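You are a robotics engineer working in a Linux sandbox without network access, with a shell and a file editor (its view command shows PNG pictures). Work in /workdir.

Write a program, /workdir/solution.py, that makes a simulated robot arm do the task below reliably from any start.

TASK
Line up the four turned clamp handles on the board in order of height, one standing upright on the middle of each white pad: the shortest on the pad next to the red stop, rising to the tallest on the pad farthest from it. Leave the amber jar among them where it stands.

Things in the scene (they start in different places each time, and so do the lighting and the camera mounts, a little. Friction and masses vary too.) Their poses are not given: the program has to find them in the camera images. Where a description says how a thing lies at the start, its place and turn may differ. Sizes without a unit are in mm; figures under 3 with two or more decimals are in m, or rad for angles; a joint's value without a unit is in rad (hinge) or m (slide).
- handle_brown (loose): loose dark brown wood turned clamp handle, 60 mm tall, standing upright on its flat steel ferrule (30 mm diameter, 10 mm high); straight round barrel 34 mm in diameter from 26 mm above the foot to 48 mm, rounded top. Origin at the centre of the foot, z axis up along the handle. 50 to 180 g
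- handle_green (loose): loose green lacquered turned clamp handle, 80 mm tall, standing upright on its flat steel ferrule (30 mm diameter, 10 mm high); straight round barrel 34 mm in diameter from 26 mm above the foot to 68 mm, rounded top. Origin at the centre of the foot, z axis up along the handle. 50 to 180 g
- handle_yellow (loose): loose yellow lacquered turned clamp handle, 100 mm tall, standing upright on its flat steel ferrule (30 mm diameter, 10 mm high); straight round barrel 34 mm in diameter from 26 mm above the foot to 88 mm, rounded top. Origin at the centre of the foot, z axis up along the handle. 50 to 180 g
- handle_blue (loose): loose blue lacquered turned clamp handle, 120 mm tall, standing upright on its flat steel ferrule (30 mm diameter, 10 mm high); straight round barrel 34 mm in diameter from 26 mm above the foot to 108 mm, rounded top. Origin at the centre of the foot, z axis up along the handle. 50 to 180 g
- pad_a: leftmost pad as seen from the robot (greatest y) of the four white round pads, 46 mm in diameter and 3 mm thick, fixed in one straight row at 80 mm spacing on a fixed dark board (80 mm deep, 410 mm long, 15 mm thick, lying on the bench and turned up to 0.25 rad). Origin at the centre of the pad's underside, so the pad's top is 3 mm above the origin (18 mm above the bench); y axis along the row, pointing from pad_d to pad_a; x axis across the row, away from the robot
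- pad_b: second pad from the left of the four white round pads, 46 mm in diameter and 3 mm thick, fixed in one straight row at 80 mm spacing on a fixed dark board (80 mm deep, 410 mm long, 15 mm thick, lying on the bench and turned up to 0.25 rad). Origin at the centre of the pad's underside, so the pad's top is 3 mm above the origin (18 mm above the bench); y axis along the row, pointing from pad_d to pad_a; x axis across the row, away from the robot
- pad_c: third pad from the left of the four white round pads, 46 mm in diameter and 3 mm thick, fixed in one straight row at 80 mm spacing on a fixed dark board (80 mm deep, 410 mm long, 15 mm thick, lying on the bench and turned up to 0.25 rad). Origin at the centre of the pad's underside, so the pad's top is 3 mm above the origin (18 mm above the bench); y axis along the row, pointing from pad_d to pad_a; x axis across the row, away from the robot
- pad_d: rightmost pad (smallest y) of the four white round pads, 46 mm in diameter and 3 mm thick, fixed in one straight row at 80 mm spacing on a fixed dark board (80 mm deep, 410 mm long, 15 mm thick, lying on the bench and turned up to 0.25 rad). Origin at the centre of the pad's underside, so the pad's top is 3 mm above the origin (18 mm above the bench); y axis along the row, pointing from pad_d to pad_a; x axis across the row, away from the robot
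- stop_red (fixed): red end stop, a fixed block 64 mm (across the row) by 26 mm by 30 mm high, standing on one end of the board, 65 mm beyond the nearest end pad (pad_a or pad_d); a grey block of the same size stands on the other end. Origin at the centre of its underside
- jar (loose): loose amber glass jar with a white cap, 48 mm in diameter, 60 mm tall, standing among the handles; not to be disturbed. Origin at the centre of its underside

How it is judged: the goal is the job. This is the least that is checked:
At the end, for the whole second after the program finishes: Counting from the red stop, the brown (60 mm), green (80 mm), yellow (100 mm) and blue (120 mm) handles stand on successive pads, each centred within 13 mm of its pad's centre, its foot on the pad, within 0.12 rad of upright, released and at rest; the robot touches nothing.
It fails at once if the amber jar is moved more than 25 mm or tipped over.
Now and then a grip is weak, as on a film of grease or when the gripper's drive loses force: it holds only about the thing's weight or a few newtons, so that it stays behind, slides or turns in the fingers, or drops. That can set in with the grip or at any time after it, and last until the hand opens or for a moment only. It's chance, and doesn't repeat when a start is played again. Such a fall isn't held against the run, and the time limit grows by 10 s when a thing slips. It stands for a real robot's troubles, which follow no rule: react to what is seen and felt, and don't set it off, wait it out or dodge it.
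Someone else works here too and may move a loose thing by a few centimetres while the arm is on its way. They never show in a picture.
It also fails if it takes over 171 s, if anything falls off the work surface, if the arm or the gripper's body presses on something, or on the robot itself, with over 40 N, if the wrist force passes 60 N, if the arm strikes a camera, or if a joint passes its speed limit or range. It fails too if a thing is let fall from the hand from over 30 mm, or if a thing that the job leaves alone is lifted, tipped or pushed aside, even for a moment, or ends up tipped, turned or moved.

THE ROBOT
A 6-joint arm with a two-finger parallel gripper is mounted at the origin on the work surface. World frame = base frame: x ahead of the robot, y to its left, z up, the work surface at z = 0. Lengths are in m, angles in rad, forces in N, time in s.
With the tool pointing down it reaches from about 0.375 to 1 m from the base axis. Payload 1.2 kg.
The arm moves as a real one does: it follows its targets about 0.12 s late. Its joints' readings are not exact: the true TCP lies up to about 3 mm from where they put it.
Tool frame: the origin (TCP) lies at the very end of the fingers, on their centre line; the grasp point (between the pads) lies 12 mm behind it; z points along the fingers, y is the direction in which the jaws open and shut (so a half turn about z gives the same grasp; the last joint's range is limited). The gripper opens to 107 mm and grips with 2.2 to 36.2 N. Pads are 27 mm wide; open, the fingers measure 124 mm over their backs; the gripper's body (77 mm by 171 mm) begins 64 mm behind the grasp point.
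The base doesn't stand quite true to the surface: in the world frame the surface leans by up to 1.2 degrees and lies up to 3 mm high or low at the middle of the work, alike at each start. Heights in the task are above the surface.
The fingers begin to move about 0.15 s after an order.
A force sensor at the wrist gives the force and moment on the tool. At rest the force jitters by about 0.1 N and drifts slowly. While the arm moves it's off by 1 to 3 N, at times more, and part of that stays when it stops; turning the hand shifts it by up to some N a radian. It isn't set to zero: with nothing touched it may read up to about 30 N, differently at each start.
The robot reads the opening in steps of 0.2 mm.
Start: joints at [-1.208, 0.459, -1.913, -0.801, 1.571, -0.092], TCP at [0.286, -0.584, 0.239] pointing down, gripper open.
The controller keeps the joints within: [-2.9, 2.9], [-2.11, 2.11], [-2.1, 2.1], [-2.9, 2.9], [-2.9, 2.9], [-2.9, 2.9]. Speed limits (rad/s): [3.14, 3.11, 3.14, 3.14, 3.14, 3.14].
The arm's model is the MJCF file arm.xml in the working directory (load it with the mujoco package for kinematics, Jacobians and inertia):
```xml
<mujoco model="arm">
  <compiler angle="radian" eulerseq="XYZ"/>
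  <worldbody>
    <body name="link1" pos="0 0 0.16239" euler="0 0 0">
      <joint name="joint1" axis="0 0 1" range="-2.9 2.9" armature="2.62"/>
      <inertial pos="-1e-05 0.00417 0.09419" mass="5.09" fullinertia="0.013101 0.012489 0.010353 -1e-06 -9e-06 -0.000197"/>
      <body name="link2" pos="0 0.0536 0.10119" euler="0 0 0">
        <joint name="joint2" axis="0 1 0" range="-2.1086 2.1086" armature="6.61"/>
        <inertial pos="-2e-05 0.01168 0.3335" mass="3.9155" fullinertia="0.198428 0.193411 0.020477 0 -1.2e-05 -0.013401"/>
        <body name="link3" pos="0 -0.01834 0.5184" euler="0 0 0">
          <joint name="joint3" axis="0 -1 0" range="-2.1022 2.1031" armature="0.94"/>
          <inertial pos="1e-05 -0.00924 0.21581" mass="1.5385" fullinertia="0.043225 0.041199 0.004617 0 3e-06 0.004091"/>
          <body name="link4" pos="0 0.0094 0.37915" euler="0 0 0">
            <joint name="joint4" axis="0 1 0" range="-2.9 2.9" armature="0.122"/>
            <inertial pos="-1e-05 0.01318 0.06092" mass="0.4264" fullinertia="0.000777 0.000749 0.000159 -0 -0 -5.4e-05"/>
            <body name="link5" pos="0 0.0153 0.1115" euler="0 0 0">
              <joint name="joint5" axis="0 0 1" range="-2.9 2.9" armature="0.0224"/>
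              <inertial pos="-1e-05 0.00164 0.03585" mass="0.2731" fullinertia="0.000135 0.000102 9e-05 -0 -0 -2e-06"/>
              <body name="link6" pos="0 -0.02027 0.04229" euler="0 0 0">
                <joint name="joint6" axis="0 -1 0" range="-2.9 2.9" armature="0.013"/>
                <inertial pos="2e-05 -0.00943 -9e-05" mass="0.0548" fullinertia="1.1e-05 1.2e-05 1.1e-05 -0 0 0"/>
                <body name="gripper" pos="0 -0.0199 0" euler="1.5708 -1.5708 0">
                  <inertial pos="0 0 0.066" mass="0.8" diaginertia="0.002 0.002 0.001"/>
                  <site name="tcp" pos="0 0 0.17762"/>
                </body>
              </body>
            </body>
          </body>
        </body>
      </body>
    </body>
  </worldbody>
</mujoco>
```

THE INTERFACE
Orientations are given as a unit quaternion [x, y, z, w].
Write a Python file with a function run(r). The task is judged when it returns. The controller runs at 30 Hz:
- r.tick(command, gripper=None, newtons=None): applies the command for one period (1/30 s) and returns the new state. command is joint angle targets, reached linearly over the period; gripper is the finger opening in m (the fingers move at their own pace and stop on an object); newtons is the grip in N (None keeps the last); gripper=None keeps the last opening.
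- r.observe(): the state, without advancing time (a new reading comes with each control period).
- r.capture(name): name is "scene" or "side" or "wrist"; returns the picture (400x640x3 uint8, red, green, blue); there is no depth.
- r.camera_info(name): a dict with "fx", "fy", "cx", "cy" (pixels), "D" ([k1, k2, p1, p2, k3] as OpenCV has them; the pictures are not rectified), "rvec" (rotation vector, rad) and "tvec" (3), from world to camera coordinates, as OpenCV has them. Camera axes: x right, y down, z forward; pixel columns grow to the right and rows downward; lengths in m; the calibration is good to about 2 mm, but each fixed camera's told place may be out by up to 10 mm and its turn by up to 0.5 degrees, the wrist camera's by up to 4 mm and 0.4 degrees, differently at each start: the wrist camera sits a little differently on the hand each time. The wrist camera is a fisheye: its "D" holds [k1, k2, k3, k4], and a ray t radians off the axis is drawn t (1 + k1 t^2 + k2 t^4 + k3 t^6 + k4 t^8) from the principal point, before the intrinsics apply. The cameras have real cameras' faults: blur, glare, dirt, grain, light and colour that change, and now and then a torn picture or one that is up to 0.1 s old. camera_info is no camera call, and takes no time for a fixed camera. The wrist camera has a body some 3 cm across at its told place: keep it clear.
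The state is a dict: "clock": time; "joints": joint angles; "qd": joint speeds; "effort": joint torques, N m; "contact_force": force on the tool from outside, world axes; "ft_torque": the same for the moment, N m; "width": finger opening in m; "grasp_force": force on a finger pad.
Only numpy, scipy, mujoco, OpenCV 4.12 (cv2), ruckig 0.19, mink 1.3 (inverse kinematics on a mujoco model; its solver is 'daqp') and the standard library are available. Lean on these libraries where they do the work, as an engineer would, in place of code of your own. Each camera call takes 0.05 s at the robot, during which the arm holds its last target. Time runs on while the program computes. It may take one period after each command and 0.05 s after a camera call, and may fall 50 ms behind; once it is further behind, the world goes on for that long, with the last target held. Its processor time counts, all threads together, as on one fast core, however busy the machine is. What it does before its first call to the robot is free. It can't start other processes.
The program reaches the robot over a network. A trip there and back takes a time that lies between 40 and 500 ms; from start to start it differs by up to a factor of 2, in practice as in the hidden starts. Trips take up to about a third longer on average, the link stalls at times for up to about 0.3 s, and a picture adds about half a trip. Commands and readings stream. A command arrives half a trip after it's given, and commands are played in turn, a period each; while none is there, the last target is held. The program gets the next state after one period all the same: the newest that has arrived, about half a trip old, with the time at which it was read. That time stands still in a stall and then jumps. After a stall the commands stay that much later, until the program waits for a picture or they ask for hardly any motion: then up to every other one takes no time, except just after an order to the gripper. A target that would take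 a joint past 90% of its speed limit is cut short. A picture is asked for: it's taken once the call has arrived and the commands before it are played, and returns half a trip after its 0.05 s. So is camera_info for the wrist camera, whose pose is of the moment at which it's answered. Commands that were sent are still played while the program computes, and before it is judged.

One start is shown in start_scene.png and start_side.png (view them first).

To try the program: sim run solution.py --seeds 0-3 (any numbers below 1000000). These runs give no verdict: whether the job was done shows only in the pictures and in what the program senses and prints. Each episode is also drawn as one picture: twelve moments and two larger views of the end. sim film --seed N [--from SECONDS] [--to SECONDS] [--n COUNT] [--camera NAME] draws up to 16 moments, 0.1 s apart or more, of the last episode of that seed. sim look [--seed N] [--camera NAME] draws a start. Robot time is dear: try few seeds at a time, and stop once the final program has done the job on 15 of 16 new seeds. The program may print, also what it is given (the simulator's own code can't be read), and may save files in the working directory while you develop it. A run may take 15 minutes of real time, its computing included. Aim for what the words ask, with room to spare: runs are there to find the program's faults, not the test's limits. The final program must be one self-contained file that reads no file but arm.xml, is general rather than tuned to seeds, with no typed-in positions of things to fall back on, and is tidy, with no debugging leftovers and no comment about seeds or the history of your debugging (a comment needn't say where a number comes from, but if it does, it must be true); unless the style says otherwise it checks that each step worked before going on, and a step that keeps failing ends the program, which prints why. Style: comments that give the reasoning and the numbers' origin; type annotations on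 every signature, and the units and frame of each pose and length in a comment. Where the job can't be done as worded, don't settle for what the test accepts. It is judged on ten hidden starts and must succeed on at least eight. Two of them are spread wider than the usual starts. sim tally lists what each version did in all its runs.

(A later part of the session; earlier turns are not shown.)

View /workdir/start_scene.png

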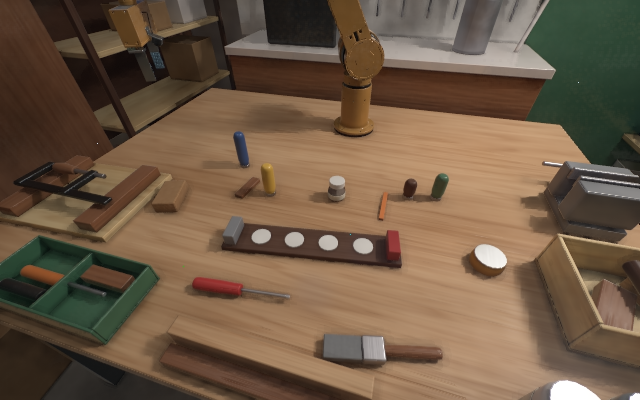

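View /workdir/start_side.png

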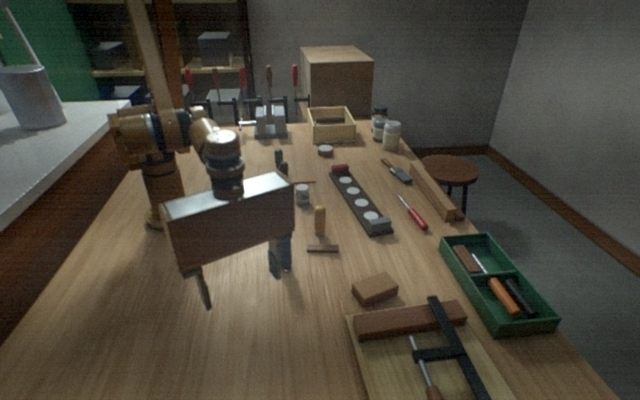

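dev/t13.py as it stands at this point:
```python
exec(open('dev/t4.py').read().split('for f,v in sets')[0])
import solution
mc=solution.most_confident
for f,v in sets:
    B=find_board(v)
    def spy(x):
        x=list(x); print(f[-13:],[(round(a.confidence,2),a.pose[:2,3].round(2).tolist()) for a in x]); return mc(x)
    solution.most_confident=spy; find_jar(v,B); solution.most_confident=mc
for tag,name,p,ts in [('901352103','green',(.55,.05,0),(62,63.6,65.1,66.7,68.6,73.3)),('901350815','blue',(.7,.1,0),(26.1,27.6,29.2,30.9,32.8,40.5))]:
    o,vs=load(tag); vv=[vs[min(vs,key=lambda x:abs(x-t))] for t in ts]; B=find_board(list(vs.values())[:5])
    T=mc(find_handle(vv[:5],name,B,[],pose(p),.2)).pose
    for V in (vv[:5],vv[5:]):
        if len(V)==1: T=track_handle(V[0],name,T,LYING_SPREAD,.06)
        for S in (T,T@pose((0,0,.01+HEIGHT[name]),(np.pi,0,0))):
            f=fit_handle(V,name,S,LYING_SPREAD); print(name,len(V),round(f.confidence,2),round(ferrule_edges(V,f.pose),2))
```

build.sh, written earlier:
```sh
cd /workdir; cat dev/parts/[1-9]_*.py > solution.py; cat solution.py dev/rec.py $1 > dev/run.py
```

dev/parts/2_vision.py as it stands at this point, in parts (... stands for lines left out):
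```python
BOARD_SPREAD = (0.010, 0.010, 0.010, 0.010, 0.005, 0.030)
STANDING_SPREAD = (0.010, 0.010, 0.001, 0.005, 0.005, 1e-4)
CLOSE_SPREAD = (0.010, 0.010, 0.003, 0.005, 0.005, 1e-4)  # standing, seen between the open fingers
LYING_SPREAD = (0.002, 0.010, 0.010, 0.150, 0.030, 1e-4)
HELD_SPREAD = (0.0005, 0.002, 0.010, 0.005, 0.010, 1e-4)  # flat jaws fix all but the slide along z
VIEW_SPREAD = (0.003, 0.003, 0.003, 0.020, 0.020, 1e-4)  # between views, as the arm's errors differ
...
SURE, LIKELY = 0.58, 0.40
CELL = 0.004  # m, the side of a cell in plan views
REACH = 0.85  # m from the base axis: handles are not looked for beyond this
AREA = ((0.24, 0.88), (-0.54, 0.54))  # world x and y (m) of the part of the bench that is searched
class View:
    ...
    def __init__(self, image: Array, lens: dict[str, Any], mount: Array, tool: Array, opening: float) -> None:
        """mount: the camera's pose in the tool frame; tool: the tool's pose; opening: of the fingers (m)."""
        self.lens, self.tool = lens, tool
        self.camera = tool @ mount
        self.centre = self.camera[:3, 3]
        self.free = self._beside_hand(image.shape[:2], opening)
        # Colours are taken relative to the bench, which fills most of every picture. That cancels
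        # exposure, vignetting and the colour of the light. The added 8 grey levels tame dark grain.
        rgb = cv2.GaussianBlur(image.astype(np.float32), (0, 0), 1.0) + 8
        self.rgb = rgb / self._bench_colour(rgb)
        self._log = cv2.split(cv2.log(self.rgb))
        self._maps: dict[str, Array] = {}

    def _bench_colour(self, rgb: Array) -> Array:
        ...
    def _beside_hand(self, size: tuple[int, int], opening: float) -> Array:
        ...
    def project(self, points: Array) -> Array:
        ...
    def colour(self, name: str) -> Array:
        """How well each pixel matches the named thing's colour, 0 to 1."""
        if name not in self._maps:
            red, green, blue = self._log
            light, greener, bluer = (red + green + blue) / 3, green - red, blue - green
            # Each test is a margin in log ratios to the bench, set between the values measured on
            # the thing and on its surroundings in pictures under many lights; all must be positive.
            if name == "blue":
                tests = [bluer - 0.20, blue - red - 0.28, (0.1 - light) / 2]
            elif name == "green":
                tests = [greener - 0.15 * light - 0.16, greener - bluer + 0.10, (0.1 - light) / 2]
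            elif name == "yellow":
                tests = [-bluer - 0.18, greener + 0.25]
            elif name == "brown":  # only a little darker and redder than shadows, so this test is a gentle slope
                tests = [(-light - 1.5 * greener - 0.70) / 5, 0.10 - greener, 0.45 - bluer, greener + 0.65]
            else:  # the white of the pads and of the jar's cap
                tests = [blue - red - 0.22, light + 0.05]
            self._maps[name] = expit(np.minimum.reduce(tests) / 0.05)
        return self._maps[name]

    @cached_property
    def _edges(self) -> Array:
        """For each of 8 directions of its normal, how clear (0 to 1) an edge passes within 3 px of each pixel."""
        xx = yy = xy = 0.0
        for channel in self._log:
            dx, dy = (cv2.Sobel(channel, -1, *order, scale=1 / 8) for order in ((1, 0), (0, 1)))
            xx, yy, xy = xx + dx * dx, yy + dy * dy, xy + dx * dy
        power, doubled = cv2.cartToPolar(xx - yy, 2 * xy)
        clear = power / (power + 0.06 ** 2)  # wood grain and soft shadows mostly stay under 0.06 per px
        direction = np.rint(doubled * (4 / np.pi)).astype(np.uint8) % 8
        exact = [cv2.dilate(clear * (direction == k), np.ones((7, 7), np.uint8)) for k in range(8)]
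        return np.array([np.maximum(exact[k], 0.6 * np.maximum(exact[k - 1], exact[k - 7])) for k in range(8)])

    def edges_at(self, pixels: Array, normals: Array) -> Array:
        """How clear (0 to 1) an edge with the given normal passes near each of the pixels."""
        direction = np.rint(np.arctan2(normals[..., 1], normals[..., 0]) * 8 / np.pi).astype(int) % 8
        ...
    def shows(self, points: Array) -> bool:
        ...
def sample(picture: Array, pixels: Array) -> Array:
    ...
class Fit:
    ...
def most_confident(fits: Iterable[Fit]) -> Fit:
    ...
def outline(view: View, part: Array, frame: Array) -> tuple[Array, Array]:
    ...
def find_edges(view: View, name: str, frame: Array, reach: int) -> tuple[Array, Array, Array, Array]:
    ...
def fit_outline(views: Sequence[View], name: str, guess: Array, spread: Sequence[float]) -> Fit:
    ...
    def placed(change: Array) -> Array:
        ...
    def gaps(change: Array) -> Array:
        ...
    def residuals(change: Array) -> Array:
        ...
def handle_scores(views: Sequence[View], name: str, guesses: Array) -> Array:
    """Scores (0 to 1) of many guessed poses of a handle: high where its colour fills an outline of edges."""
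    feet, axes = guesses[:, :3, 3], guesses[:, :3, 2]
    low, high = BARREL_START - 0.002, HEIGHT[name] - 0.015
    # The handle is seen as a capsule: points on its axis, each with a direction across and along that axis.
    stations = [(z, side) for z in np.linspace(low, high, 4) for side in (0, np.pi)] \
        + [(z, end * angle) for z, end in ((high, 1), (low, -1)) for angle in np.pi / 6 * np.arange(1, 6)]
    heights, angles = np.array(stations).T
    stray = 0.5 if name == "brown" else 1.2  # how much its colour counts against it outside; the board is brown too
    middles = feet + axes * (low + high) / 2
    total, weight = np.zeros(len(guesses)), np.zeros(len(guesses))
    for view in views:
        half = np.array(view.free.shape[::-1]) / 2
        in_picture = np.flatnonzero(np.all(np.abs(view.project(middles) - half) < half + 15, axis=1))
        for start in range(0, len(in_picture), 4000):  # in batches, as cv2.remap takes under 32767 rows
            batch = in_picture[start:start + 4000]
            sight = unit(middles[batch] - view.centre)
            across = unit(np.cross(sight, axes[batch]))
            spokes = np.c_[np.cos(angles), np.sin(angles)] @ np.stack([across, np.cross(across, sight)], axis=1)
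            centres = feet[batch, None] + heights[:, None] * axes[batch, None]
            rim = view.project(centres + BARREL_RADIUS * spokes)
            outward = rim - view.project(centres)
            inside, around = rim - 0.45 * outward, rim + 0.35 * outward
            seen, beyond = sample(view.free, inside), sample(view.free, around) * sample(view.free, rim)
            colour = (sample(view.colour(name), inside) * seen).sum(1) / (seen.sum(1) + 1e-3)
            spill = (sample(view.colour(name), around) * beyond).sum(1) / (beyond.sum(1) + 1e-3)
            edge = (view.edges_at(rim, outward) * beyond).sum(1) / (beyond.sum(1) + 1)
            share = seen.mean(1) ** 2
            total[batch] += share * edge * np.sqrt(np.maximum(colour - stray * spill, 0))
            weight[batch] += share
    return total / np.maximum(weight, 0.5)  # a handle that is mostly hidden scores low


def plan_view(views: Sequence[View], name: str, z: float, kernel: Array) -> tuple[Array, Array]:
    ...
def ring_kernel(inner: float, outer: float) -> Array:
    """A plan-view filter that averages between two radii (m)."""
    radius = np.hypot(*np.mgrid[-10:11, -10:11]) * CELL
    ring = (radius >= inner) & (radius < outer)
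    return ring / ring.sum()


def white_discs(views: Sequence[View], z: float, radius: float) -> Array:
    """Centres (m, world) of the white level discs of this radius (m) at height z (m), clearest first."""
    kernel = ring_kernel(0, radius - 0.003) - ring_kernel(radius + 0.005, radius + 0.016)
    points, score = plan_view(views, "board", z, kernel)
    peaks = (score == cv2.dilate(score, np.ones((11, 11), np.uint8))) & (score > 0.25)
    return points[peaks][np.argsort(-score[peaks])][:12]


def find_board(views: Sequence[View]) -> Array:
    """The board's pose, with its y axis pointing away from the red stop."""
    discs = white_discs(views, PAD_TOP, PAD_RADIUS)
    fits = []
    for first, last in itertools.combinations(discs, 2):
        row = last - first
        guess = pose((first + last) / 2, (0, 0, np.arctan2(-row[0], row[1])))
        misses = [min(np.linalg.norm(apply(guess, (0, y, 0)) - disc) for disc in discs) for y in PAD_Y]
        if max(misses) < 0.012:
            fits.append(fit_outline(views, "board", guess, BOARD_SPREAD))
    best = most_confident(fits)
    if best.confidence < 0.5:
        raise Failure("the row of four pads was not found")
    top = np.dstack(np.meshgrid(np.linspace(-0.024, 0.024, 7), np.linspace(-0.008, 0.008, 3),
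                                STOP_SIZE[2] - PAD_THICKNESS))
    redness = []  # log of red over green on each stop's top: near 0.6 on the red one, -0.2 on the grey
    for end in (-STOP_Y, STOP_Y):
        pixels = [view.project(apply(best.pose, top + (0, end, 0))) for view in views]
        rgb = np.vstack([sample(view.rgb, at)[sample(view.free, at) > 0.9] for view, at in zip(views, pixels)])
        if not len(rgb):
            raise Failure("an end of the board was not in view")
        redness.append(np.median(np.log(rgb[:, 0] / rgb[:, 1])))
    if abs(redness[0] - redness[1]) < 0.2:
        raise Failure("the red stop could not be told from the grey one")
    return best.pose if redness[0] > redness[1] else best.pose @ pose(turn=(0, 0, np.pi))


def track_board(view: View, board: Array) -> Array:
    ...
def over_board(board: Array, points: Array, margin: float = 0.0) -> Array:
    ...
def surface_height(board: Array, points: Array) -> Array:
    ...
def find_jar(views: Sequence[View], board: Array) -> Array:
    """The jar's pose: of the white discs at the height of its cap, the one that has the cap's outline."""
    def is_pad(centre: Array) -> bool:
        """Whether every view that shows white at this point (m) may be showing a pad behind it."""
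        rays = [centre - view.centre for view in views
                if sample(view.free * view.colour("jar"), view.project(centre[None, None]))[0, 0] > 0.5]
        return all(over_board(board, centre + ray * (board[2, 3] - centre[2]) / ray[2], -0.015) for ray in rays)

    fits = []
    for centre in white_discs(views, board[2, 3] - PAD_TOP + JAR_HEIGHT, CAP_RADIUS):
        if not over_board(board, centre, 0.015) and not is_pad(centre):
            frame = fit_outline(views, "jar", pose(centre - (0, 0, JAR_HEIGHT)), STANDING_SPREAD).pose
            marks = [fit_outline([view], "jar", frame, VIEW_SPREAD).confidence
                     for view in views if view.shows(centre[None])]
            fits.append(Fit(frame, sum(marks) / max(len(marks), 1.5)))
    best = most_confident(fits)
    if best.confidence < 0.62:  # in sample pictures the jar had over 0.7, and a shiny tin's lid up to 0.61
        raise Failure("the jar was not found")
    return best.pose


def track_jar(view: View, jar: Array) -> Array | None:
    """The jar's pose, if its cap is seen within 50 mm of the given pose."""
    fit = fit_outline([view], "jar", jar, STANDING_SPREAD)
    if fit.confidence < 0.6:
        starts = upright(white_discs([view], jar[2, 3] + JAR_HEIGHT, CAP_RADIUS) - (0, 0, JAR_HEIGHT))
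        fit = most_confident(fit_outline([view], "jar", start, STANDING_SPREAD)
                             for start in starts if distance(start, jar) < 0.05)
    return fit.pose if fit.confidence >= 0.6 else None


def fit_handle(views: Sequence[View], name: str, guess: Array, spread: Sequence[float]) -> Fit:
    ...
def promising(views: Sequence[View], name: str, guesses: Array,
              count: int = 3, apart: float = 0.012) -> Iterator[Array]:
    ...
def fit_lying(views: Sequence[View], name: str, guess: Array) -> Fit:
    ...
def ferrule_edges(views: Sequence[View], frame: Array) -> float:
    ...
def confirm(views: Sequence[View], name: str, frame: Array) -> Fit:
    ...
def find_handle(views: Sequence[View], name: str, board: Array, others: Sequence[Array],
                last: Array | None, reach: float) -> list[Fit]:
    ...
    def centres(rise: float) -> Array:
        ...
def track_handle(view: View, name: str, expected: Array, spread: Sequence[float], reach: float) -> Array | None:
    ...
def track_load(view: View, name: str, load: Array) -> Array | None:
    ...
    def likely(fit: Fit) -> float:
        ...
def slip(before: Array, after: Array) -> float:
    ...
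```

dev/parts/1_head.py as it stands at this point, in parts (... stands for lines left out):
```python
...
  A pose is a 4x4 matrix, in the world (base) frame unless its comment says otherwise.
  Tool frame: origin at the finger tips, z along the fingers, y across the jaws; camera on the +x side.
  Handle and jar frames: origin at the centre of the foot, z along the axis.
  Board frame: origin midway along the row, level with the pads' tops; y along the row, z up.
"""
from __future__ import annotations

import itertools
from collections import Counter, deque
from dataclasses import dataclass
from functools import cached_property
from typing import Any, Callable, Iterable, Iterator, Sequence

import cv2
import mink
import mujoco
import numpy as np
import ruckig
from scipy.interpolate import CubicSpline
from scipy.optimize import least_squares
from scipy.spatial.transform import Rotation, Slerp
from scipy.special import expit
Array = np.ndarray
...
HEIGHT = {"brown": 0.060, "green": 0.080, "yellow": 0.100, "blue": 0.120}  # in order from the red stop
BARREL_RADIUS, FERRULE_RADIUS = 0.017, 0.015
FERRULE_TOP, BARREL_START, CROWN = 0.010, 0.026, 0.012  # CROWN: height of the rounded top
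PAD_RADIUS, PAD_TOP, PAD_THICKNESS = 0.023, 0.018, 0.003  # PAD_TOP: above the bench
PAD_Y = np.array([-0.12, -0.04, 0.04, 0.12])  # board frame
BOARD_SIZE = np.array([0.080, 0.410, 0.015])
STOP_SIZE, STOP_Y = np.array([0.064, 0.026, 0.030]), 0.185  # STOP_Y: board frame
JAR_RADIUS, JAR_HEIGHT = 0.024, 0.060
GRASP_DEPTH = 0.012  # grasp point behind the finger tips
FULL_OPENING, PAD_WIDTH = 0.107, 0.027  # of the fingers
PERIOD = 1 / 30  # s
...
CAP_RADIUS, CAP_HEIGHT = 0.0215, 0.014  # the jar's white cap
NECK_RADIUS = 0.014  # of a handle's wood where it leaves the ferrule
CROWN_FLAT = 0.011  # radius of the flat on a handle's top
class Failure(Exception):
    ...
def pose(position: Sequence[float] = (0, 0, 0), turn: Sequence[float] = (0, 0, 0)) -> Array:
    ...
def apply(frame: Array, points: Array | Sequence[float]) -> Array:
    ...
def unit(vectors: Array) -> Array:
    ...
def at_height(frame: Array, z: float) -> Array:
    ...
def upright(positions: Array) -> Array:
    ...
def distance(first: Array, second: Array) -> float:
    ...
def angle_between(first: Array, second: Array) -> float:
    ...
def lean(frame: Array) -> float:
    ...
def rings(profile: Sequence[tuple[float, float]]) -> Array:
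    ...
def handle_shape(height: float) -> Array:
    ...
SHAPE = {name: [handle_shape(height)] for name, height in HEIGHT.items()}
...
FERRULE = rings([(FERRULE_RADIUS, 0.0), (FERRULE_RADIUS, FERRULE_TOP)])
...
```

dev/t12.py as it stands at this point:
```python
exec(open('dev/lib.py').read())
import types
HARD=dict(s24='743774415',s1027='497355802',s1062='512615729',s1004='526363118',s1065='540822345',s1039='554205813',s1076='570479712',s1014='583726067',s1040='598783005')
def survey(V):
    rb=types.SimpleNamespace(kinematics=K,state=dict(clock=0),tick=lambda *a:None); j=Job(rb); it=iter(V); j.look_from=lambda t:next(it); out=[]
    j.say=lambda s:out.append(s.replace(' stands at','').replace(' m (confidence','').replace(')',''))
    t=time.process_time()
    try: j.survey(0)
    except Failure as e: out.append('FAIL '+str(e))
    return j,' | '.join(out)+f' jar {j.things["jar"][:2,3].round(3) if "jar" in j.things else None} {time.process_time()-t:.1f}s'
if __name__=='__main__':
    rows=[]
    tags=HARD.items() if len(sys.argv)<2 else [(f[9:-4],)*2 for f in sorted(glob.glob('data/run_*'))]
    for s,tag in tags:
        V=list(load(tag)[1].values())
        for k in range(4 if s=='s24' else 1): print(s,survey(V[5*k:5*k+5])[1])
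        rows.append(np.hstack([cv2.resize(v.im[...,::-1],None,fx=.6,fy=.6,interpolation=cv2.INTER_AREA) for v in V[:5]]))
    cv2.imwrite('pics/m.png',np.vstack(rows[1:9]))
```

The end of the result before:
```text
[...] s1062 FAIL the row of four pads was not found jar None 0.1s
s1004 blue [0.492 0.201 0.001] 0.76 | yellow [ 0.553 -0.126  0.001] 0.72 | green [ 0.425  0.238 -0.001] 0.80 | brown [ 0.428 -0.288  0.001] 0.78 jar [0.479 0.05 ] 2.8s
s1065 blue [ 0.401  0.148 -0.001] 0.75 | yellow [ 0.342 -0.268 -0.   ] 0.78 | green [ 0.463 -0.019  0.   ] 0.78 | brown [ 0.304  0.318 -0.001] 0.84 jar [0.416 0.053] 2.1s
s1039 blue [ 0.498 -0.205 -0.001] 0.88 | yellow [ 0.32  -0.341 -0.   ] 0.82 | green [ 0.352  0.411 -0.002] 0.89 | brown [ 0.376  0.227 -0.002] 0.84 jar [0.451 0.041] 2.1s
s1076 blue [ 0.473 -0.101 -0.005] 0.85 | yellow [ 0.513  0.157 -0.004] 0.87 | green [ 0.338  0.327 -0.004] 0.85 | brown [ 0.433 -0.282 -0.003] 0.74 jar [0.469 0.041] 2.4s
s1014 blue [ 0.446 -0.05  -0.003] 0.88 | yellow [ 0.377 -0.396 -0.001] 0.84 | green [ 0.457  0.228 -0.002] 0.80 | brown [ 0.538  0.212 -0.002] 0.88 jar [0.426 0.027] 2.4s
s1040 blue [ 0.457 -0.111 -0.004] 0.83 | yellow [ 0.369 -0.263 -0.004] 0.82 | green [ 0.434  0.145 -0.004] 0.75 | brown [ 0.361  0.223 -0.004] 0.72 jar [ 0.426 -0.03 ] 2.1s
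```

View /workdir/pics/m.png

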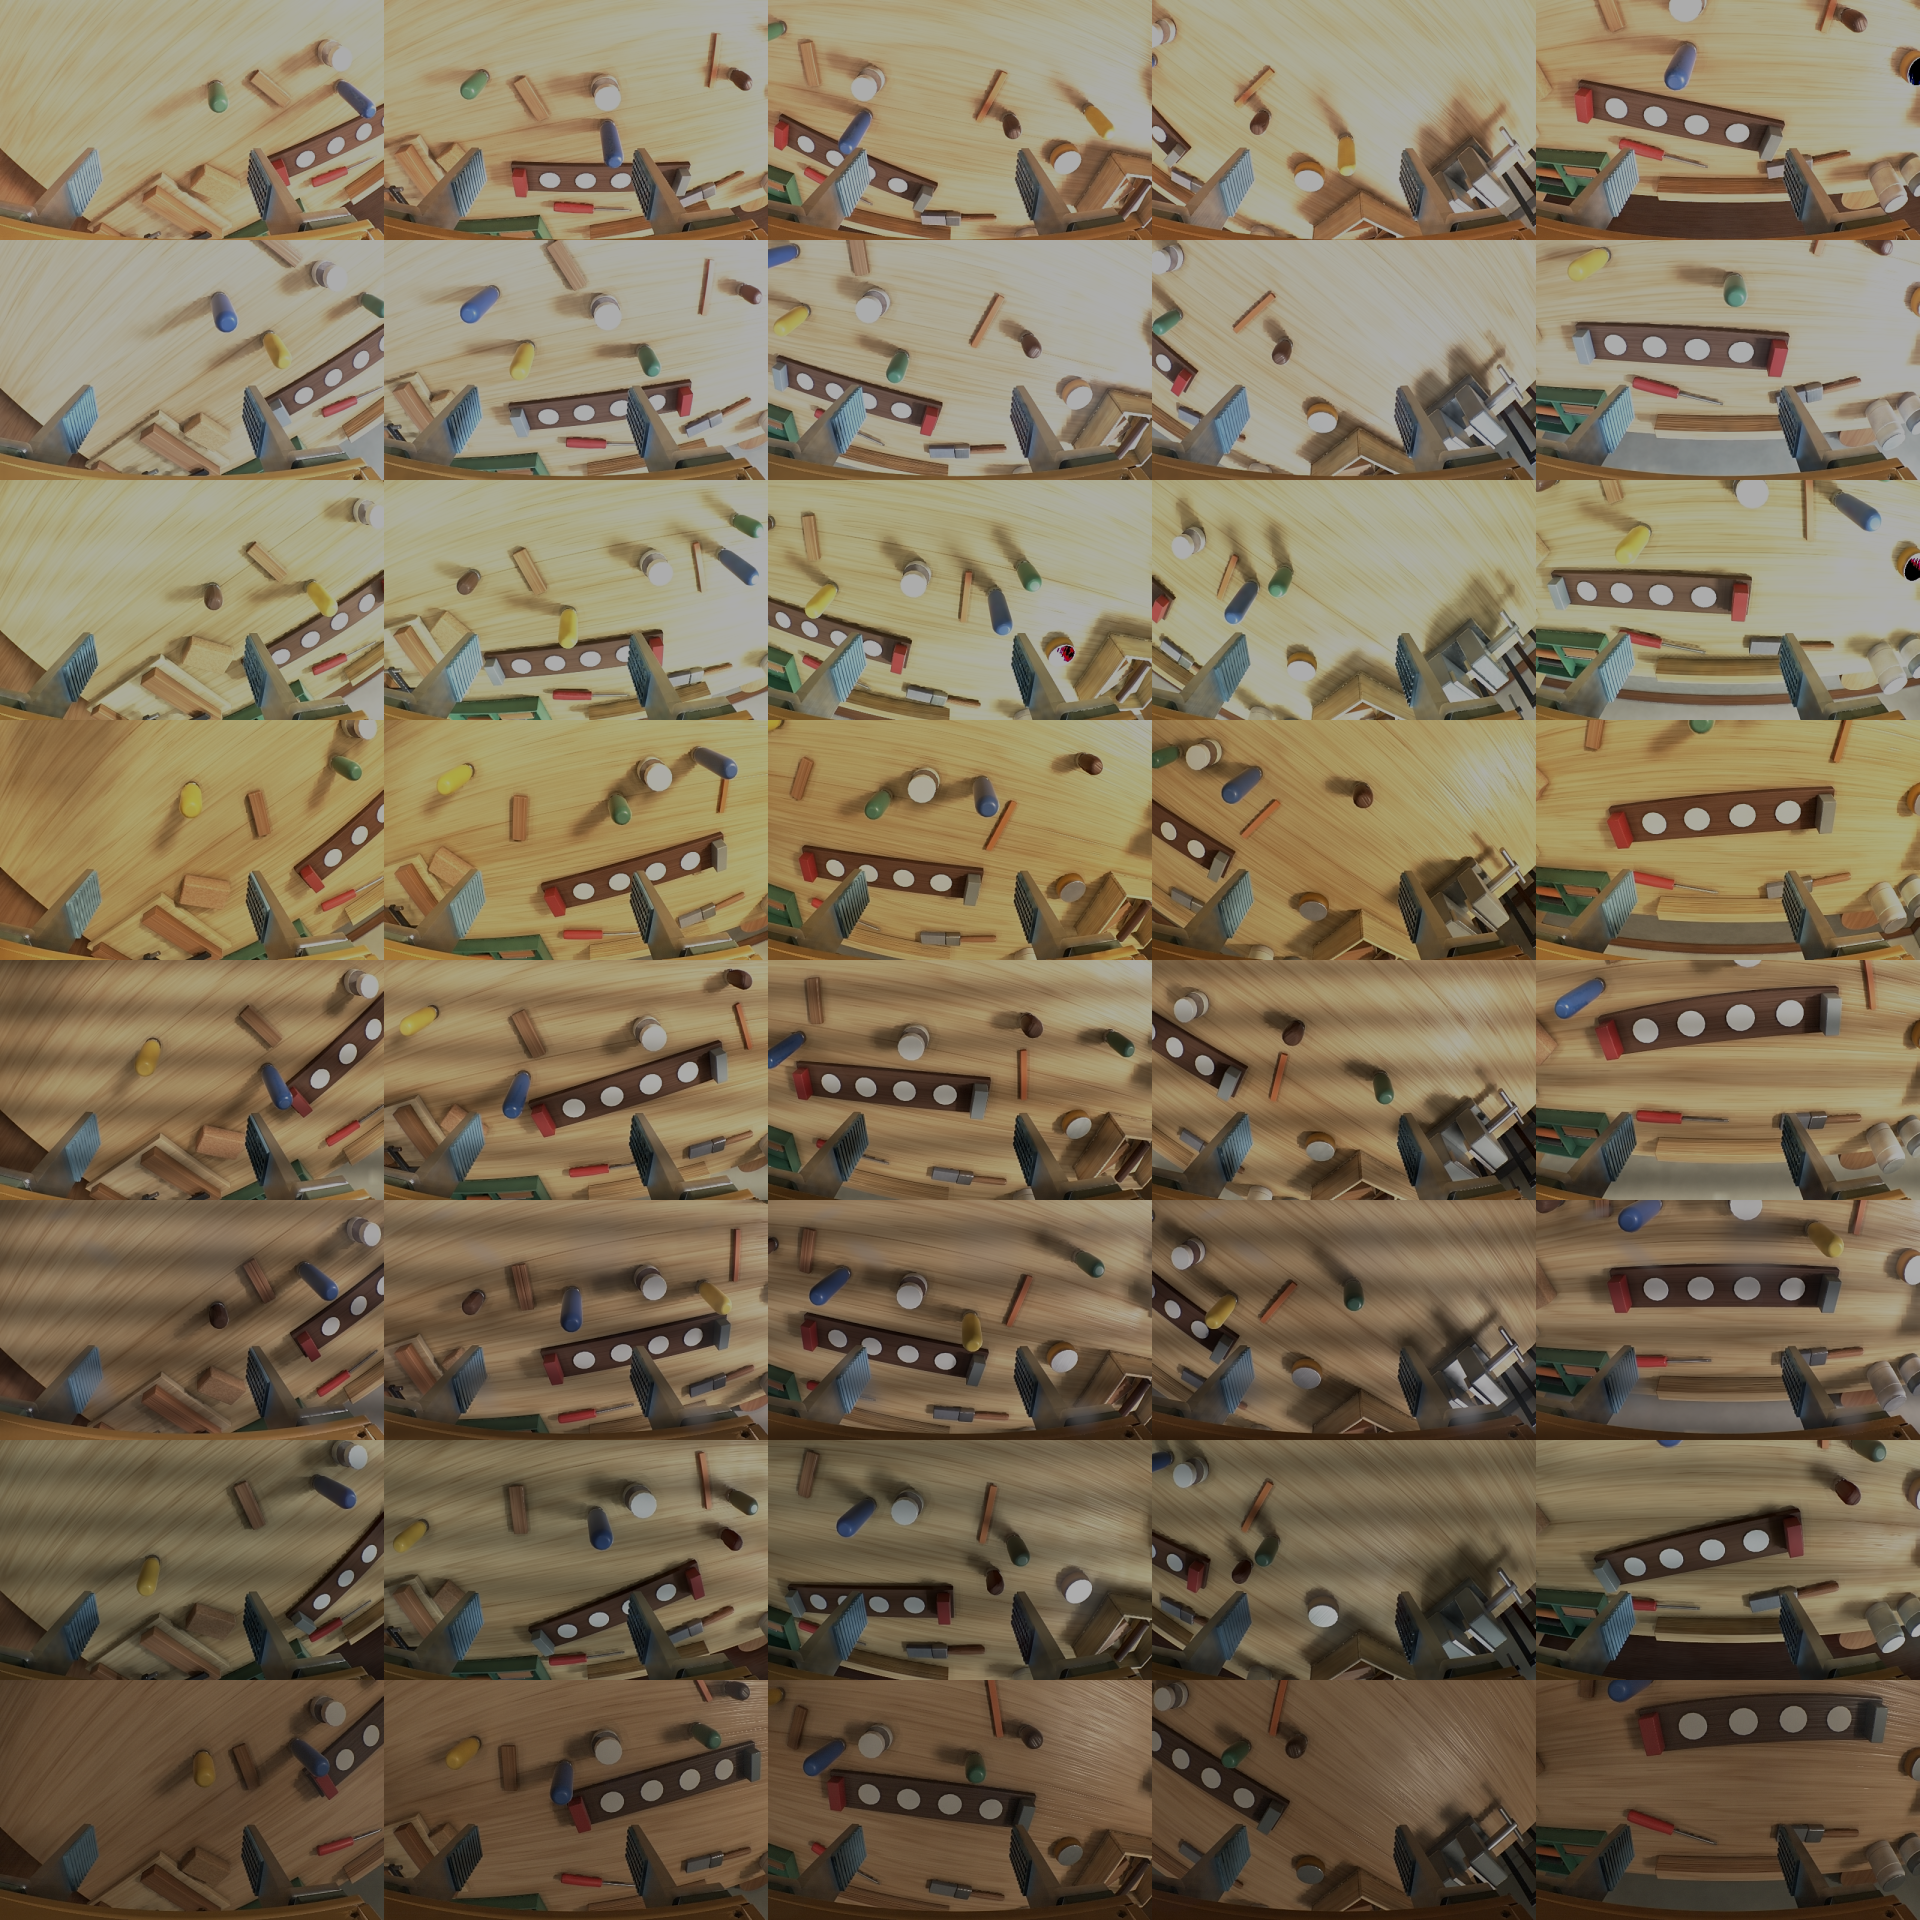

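```bash
cd /workdir && cp -r dev/parts dev/parts_v10 && python - <<'E'
p='dev/parts/2_vision.py'; s=open(p).read()
def rep(a,b):
    global s
    assert s.count(a)==1,a; s=s.replace(a,b)
rep("""        self.rgb = rgb / self._bench_colour(rgb)
        self._log = cv2.split(cv2.log(self.rgb))
        self._maps: dict[str, Array] = {}
""","""        self._bench = self._bench_colour(rgb)
        self.rgb = rgb / self._bench
        self._log = cv2.split(cv2.log(self.rgb))
        self._maps: dict[str, Array] = {}
        self.colourless = False
""")
rep("""            else:  # the white of the pads and of the jar's cap
                tests = [blue - red - 0.22, light + 0.05]
""","""            elif name == "board":  # the pads, which need only be told from the dark board around them
                tests = [(light + 0.5 * (blue - red) + 0.05) / 2]
            else:  # the jar's white cap is bluer than the bench, but hardly so where overexposure bleaches both
                tint = np.clip(0.6 * np.log(self._bench[..., 0] / self._bench[..., 2]), 0.04, 0.22)
                tests = [0.22 * ((blue - red) / tint - 1), light + 0.05]
""")
rep("""    @cached_property
    def _edges(""","""    @cached_property
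    def by_shade(self) -> View:
        \"\"\"This view with anything dark passing for a handle: a strong lamp's gloss can drown the lacquer's colour.\"\"\"
        view = copy.copy(self)
        dark = expit((-np.mean(self._log, axis=0) - 0.3) / 0.075)
        view._maps, view.colourless = {name: np.maximum(self.colour(name), dark) for name in HEIGHT}, True
        return view

    @cached_property
    def _edges(""")
rep("""    stray = 0.5 if name == "brown" else 1.2  # how much its colour counts against it outside; the board is brown too
""","")
rep("""        half = np.array(view.free.shape[::-1]) / 2
""","""        # How much its colour counts against it outside: less if the board and the shadows have that colour too.
        stray = 0.5 if name == "brown" or view.colourless else 1.2
        half = np.array(view.free.shape[::-1]) / 2
""")
rep("def white_discs(views: Sequence[View], z: float, radius: float)","def white_discs(views: Sequence[View], name: str, z: float, radius: float)")
rep('plan_view(views, "board", z, kernel)','plan_view(views, name, z, kernel)')
rep('white_discs(views, PAD_TOP, PAD_RADIUS)','white_discs(views, "board", PAD_TOP, PAD_RADIUS)')
rep('white_discs(views, board[2, 3]','white_discs(views, "jar", board[2, 3]')
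rep('white_discs([view], jar[2, 3]','white_discs([view], "jar", jar[2, 3]')
open(p,'w').write(s)
p='dev/parts/1_head.py'; s=open(p).read()
rep("import itertools\n","import copy\nimport itertools\n")
open(p,'w').write(s)
E
sh dev/build.sh; python dev/t12.py
cat > dev/t13.py <<'E'
exec(open('dev/t12.py').read().split("if __name__")[0])
rows=[]
for s in ('s24','s1062','s1027','s1076'):
    V=list(load(HARD[s])[1].values())
    for v in V[1:3]: rows.append(np.hstack([v.im[...,::-1]]+[cv2.cvtColor((v.colour(n)*255).astype(np.uint8),8) for n in ('board','jar')]))
cv2.imwrite('pics/m.png',cv2.resize(np.vstack(rows),None,fx=.7,fy=.7,interpolation=cv2.INTER_AREA))
E
python dev/t13.py
```

View /workdir/pics/m.png

```text
s24 blue [ 0.339 -0.279 -0.004] 0.75 | yellow [ 0.391 -0.158 -0.003] 0.69 | FAIL the green handle was not found jar [ 0.432 -0.04 ] 3.0s
s24 blue [ 0.339 -0.279 -0.003] 0.75 | yellow [ 0.391 -0.158 -0.003] 0.57 | FAIL the green handle was not found jar [ 0.432 -0.04 ] 2.5s
s24 blue [ 0.339 -0.28  -0.004] 0.78 | yellow [ 0.391 -0.159 -0.004] 0.66 | FAIL the green handle was not found jar [ 0.432 -0.04 ] 2.3s
s24 FAIL the blue handle was not found jar [ 0.432 -0.039] 2.1s
s1027 blue [ 0.556 -0.049 -0.001] 0.74 | yellow [ 0.435  0.394 -0.001] 0.58 | green [ 0.396 -0.256 -0.   ] 0.66 | brown [ 0.496  0.23  -0.   ] 0.83 jar [ 0.47  -0.039] 2.7s
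s1062 blue [ 0.36  -0.221 -0.003] 0.73 | yellow [ 0.48  -0.191 -0.002] 0.73 | green [ 0.539  0.027 -0.001] 0.81 | brown [ 0.447  0.253 -0.002] 0.81 jar [ 0.434 -0.033] 2.3s
s1004 blue [0.492 0.201 0.001] 0.77 | yellow [ 0.553 -0.126  0.001] 0.72 | green [ 0.425  0.238 -0.001] 0.79 | brown [ 0.428 -0.288  0.001] 0.78 jar [0.48 0.05] 3.2s
s1065 blue [ 0.401  0.148 -0.001] 0.75 | yellow [ 0.342 -0.268 -0.   ] 0.78 | green [ 0.463 -0.019  0.   ] 0.78 | brown [ 0.304  0.318 -0.001] 0.84 jar [0.416 0.053] 2.0s
s1039 blue [ 0.497 -0.205 -0.001] 0.88 | yellow [ 0.32  -0.341 -0.   ] 0.82 | green [ 0.352  0.411 -0.002] 0.89 | brown [ 0.376  0.227 -0.002] 0.84 jar [0.451 0.041] 2.0s
s1076 blue [ 0.473 -0.101 -0.005] 0.85 | yellow [ 0.513  0.157 -0.004] 0.87 | green [ 0.338  0.327 -0.004] 0.86 | brown [ 0.433 -0.282 -0.003] 0.73 jar [0.469 0.041] 2.4s
s1014 blue [ 0.446 -0.05  -0.003] 0.88 | yellow [ 0.377 -0.396 -0.001] 0.84 | green [ 0.457  0.228 -0.002] 0.80 | brown [ 0.538  0.212 -0.002] 0.88 jar [0.426 0.027] 2.4s
s1040 blue [ 0.457 -0.111 -0.004] 0.83 | yellow [ 0.369 -0.263 -0.004] 0.83 | green [ 0.434  0.145 -0.004] 0.75 | brown [ 0.361  0.223 -0.004] 0.73 jar [ 0.426 -0.03 ] 2.1s
```

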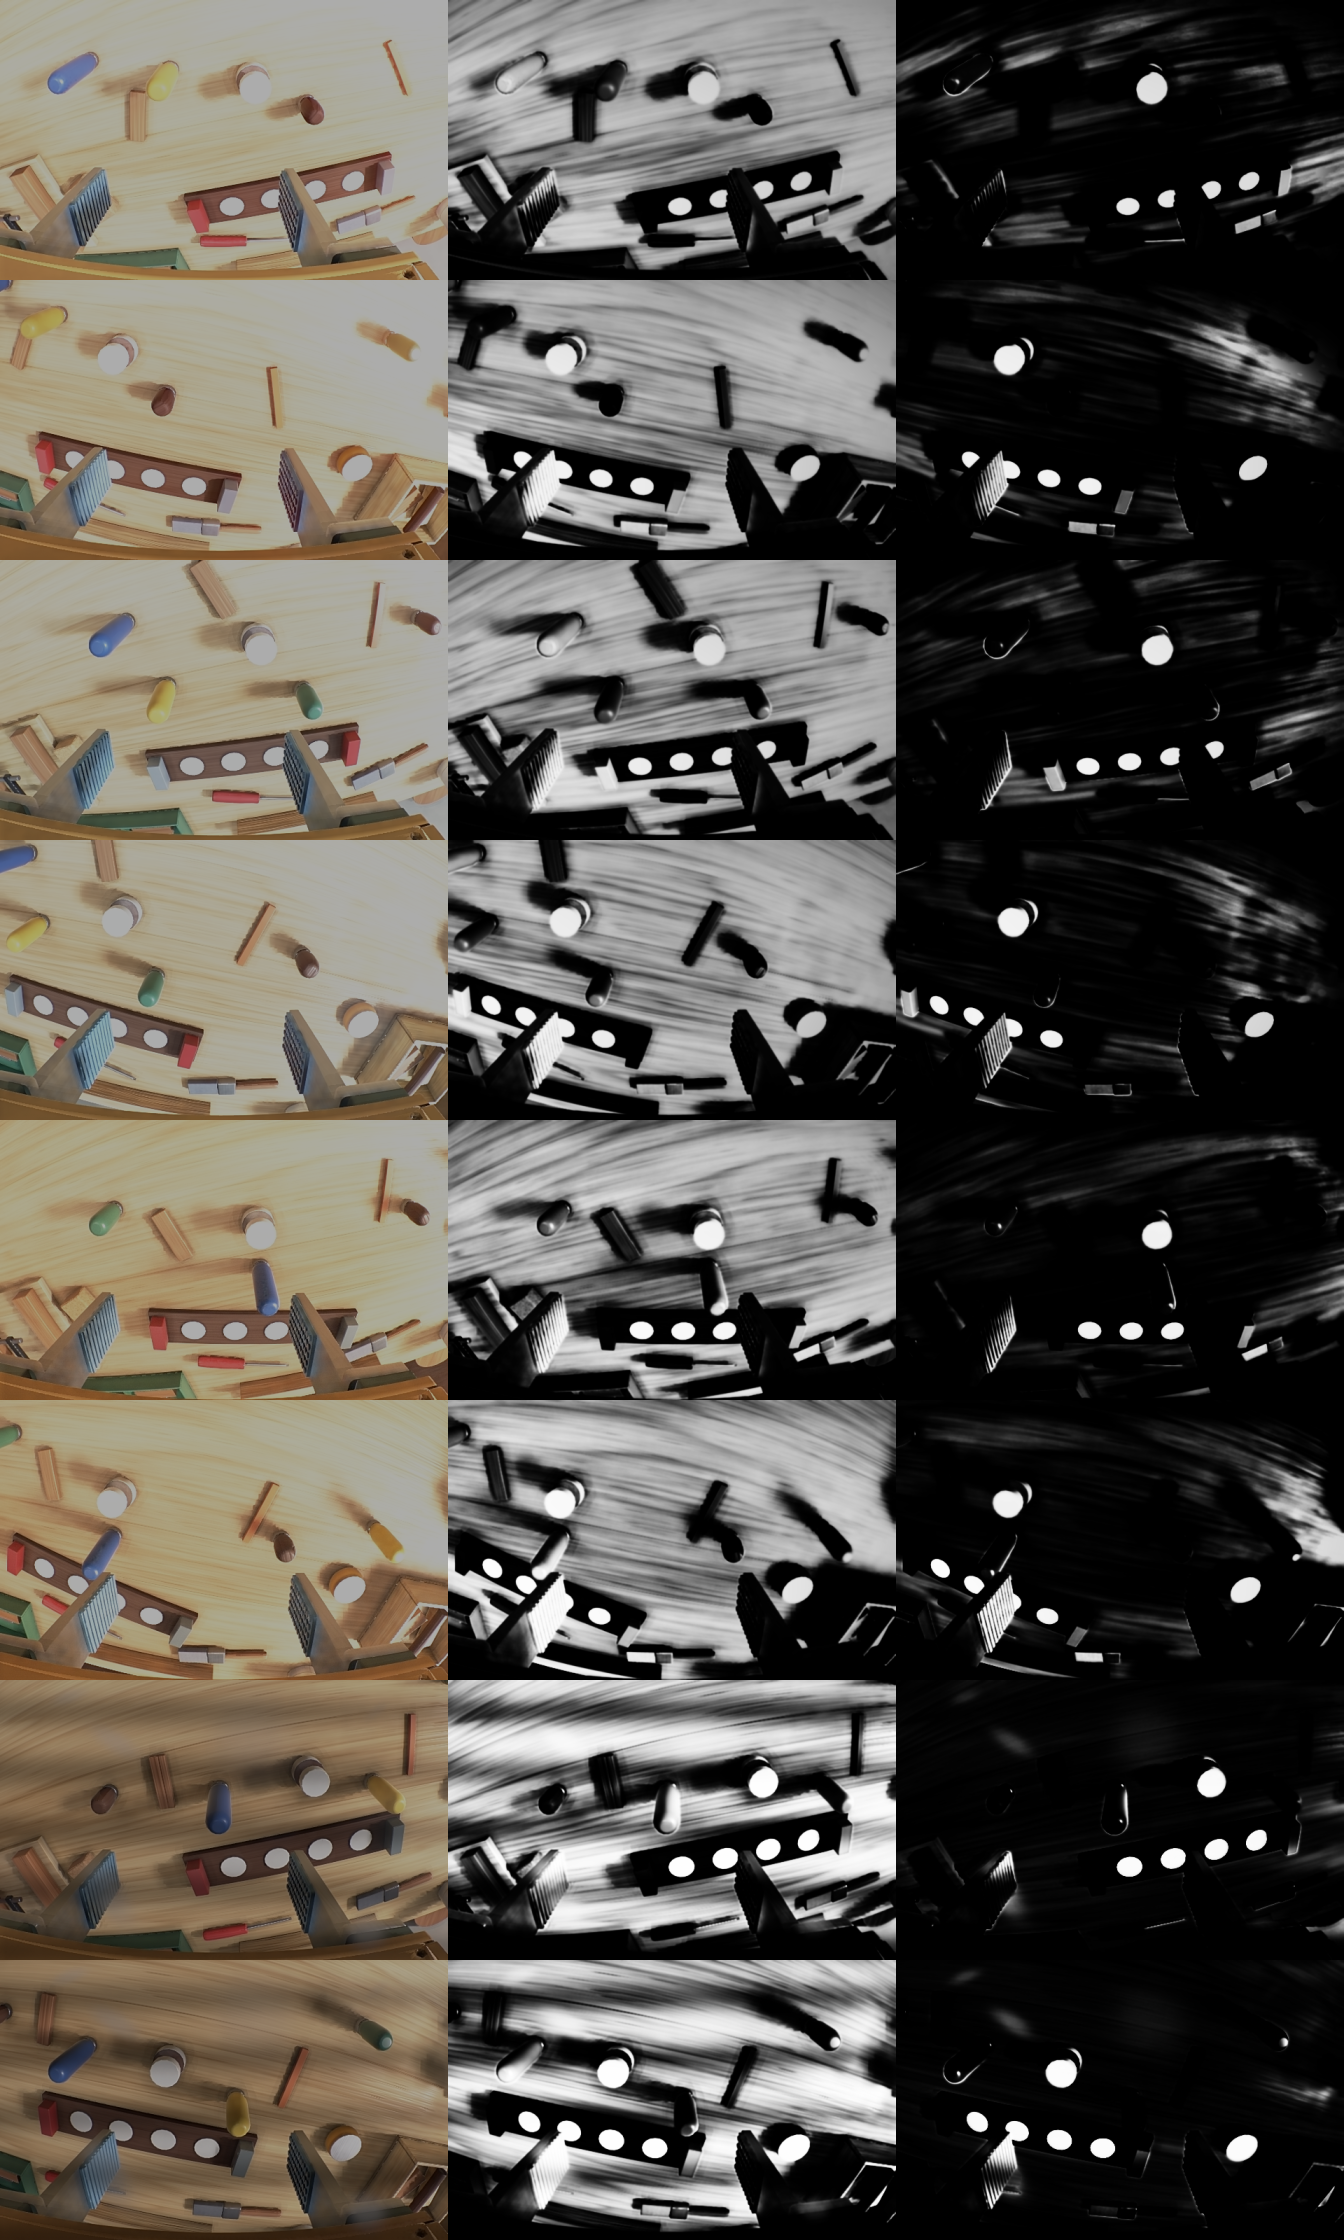

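```bash
cd /workdir && python - <<'E'
p='dev/parts/2_vision.py'; s=open(p).read()
def rep(a,b):
    global s
    assert s.count(a)==1,a; s=s.replace(a,b)
i=s.index('            elif name == "board":'); j=s.index('            self._maps[name] = expit(')
s=s[:i]+'''            else:  # White is bluer than the bench, but hardly so where overexposure bleaches both.
                tint = np.clip(0.6 * np.log(self._bench[..., 0] / self._bench[..., 2]), 0.04, 0.22)
                ease = 0.06 * (name == "board")  # unlike the jar's cap, the pads need only be told from the board
                tests = [0.22 * ((blue - red + ease) / tint - 1), light + 0.05]
'''+s[j:]
open(p,'w').write(s)
E
sh dev/build.sh
cat > dev/t14.py <<'E'
exec(open('dev/t12.py').read().split("if __name__")[0])
from multiprocessing import Pool
def one(tag):
    V=list(load(tag)[1].values())[:5]; j,txt=survey(V); S=[v.by_shade for v in V]; th=j.things; out=f'{tag} {txt}\n     '
    if 'FAIL' in txt:
        for n in ('green','brown'):
            for W in (V,S): out+=f'\n    {n} {W is S} '+str([(f.pose[:2,3].round(3),round(f.confidence,2)) for f in find_handle(W,n,j.board,list(th.values()),None,9)])
        return out
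    for n in reversed(HEIGHT):
        t=time.process_time(); F=find_handle(S,n,j.board,[f for m,f in th.items() if m!=n],None,9); t=time.process_time()-t
        good=most_confident(f for f in F if distance(f.pose,th[n])<.008); bad=most_confident(f for f in F if distance(f.pose,th[n])>=.008)
        out+=f' {n} {good.confidence:.2f}/{bad.confidence:.2f} ({t:.1f}s)'
    x=[most_confident(f for f in find_handle(S,a,j.board,[f for m,f in th.items() if m!=b],None,9) if distance(f.pose,th[b])<.04).confidence for a,b in (('brown','green'),('green','brown'))]
    return out+f' cross {np.round(x,2)}'
for r in Pool(4).imap(one,[f[9:-4] for f in sorted(glob.glob('data/run_*'))]): print(r)
E
nproc; OMP_NUM_THREADS=1 python dev/t14.py | sed -E 's/ \[ ?[-0-9. ]+\] 0/ 0/g'
```

```text
4
223164054 blue 0.88 | yellow 0.83 | green 0.86 | brown 0.86 jar [ 0.346 -0.12 ] 3.1s
      blue 0.83/0.56 (0.7s) yellow 0.76/0.63 (0.9s) green 0.86/0.38 (0.7s) brown 0.87/0.48 (0.8s) cross [0.72 0.72]
223164259 blue 0.80 | yellow 0.78 | green 0.75 | brown 0.70 jar [ 0.443 -0.004] 2.6s
      blue 0.82/0.38 (0.8s) yellow 0.71/0.40 (0.8s) green 0.82/0.41 (0.9s) brown 0.86/0.57 (0.8s) cross [0.67 0.55]
223175555 blue 0.86 | yellow 0.81 | green 0.85 | brown 0.78 jar [0.455 0.038] 2.7s
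      blue 0.86/0.39 (0.9s) yellow 0.78/0.42 (0.8s) green 0.79/0.45 (0.9s) brown 0.79/0.53 (0.7s) cross [0.67 0.68]
223214767 blue 0.85 | yellow 0.81 | green 0.86 | brown 0.74 jar [0.459 0.029] 2.4s
      blue 0.79/0.49 (0.9s) yellow 0.77/0.49 (0.7s) green 0.82/0.44 (0.8s) brown 0.82/0.48 (0.8s) cross [0.67 0.63]
248421738 blue 0.89 | yellow 0.82 | green 0.78 | brown 0.80 jar [0.402 0.03 ] 2.6s
      blue 0.87/0.41 (0.8s) yellow 0.73/0.45 (0.7s) green 0.77/0.47 (0.8s) brown 0.82/0.56 (0.8s) cross [0.58 0.71]
248422791 blue 0.84 | yellow 0.77 | green 0.82 | brown 0.82 jar [0.539 0.06 ] 2.5s
      blue 0.81/0.48 (0.8s) yellow 0.76/0.45 (0.8s) green 0.73/0.46 (0.8s) brown 0.83/0.57 (0.7s) cross [0.58 0.64]
248446541 blue 0.88 | yellow 0.86 | green 0.88 | brown 0.81 jar [0.495 0.027] 2.2s
      blue 0.83/0.48 (0.5s) yellow 0.76/0.46 (0.8s) green 0.85/0.48 (0.5s) brown 0.84/0.46 (0.8s) cross [0.69 0.65]
248448295 blue 0.85 | yellow 0.87 | green 0.86 | brown 0.80 jar [ 0.402 -0.017] 2.4s
      blue 0.81/0.47 (0.8s) yellow 0.83/0.43 (0.8s) green 0.84/0.56 (0.7s) brown 0.82/0.47 (0.7s) cross [0.7  0.58]
497355802 blue 0.74 | yellow 0.58 | green 0.67 | brown 0.83 jar [ 0.47  -0.039] 2.8s
      blue 0.72/0.44 (0.8s) yellow 0.71/0.37 (0.9s) green 0.69/0.47 (0.9s) brown 0.84/0.62 (0.9s) cross [0.62 0.6 ]
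512615729 blue 0.73 | yellow 0.73 | green 0.81 | brown 0.81 jar [ 0.434 -0.033] 2.4s
      blue 0.78/0.41 (0.7s) yellow 0.68/0.46 (0.8s) green 0.74/0.47 (0.7s) brown 0.81/0.45 (0.9s) cross [0.62 0.66]
526363118 blue 0.77 | yellow 0.72 | green 0.79 | brown 0.78 jar [0.48 0.05] 3.3s
      blue 0.84/0.42 (0.8s) yellow 0.63/0.53 (0.9s) green 0.79/0.51 (0.8s) brown 0.77/0.50 (0.7s) cross [0.69 0.58]
540822345 blue 0.74 | yellow 0.78 | green 0.78 | brown 0.84 jar [0.416 0.053] 2.0s
      blue 0.81/0.47 (0.7s) yellow 0.72/0.48 (0.7s) green 0.72/0.45 (0.8s) brown 0.85/0.47 (0.6s) cross [0.58 0.68]
554205813 blue 0.89 | yellow 0.82 | green 0.89 | brown 0.84 jar [0.451 0.041] 2.0s
      blue 0.81/0.50 (0.8s) yellow 0.76/0.48 (0.8s) green 0.85/0.58 (0.8s) brown 0.86/0.45 (0.8s) cross [0.71 0.73]
570479712 blue 0.85 | yellow 0.87 | green 0.85 | brown 0.75 jar [0.469 0.041] 2.5s
      blue 0.83/0.39 (1.0s) yellow 0.76/0.45 (0.9s) green 0.85/0.46 (0.8s) brown 0.71/0.45 (0.8s) cross [0.64 0.59]
583726067 blue 0.88 | yellow 0.84 | green 0.80 | brown 0.88 jar [0.426 0.027] 2.4s
      blue 0.89/0.42 (0.9s) yellow 0.72/0.47 (1.0s) green 0.83/0.63 (0.9s) brown 0.90/0.52 (1.0s) cross [0.68 0.72]
598783005 blue 0.83 | yellow 0.82 | green 0.75 | brown 0.72 jar [ 0.426 -0.03 ] 2.1s
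      blue 0.77/0.45 (0.8s) yellow 0.78/0.48 (0.8s) green 0.76/0.45 (0.8s) brown 0.83/0.54 (0.8s) cross [0.62 0.71]
718058170 blue 0.85 | yellow 0.79 | green 0.77 | brown 0.72 jar [0.41  0.002] 2.5s
      blue 0.83/0.43 (0.7s) yellow 0.72/0.46 (0.8s) green 0.74/0.61 (0.9s) brown 0.75/0.54 (0.8s) cross [0.69 0.69]
743774415 blue 0.75 | yellow 0.69 | FAIL the green handle was not found jar [ 0.432 -0.04 ] 2.5s
     
    green False [(array([ 0.789, -0.282]), 0.25), (array([ 0.787, -0.257]), 0.14), (array([ 0.748, -0.27 ]), 0.16)]
    green True [(array([0.489, 0.038]), 0.65), (array([0.311, 0.372]), 0.63), (array([0.279, 0.526]), 0.39), (array([0.638, 0.149]), 0.49)]
    brown False [(array([0.494, 0.039]), 0.83), (array([0.31 , 0.368]), 0.54)]
    brown True [(array([0.494, 0.039]), 0.83), (array([0.311, 0.373]), 0.62), (array([0.281, 0.525]), 0.37), (array([ 0.635, -0.19 ]), 0.43)]
743775720 blue 0.70 | yellow 0.64 | green 0.83 | brown 0.82 jar [0.476 0.037] 2.7s
      blue 0.79/0.38 (0.7s) yellow 0.65/0.42 (0.7s) green 0.77/0.47 (0.7s) brown 0.79/0.40 (0.7s) cross [0.   0.52]
839218146 blue 0.84 | yellow 0.81 | green 0.81 | brown 0.89 jar [ 0.436 -0.024] 2.4s
      blue 0.81/0.40 (0.8s) yellow 0.80/0.48 (0.9s) green 0.78/0.52 (0.9s) brown 0.89/0.51 (0.9s) cross [0.62 0.6 ]
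839218177 blue 0.87 | yellow 0.73 | green 0.83 | brown 0.87 jar [0.411 0.019] 2.1s
      blue 0.85/0.46 (0.8s) yellow 0.70/0.42 (0.7s) green 0.77/0.46 (0.8s) brown 0.88/0.61 (0.6s) cross [0.67 0.7 ]
839375052 blue 0.85 | yellow 0.87 | green 0.83 | brown 0.82 jar [0.484 0.034] 3.1s
      blue 0.79/0.39 (0.6s) yellow 0.82/0.47 (1.0s) green 0.78/0.45 (0.9s) brown 0.85/0.42 (1.0s) cross [0.61 0.62]
839441769 blue 0.89 | yellow 0.83 | green 0.84 | brown 0.80 jar [ 0.418 -0.126] 2.3s
      blue 0.81/0.40 (0.6s) yellow 0.79/0.45 (0.8s) green 0.86/0.64 (0.8s) brown 0.82/0.48 (0.8s) cross [0.64 0.68]
901350815 blue 0.85 | yellow 0.82 | green 0.86 | brown 0.74 jar [0.459 0.029] 2.5s
      blue 0.79/0.50 (1.0s) yellow 0.77/0.47 (0.8s) green 0.82/0.44 (0.8s) brown 0.82/0.48 (0.7s) cross [0.66 0.63]
901352103 blue 0.80 | yellow 0.78 | green 0.75 | brown 0.70 jar [ 0.443 -0.004] 2.6s
      blue 0.82/0.37 (0.8s) yellow 0.72/0.42 (0.8s) green 0.82/0.39 (0.9s) brown 0.86/0.57 (0.8s) cross [0.67 0.55]
901352256 blue 0.88 | yellow 0.83 | green 0.86 | brown 0.86 jar [ 0.346 -0.12 ] 3.2s
      blue 0.83/0.56 (0.7s) yellow 0.76/0.63 (0.9s) green 0.86/0.38 (0.7s) brown 0.87/0.48 (0.9s) cross [0.72 0.72]
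901498787 blue 0.78 | yellow 0.72 | green 0.78 | brown 0.60 jar [0.431 0.022] 2.8s
      blue 0.77/0.42 (0.9s) yellow 0.78/0.37 (0.7s) green 0.74/0.37 (0.9s) brown 0.72/0.47 (0.8s) cross [0.52 0.55]
```

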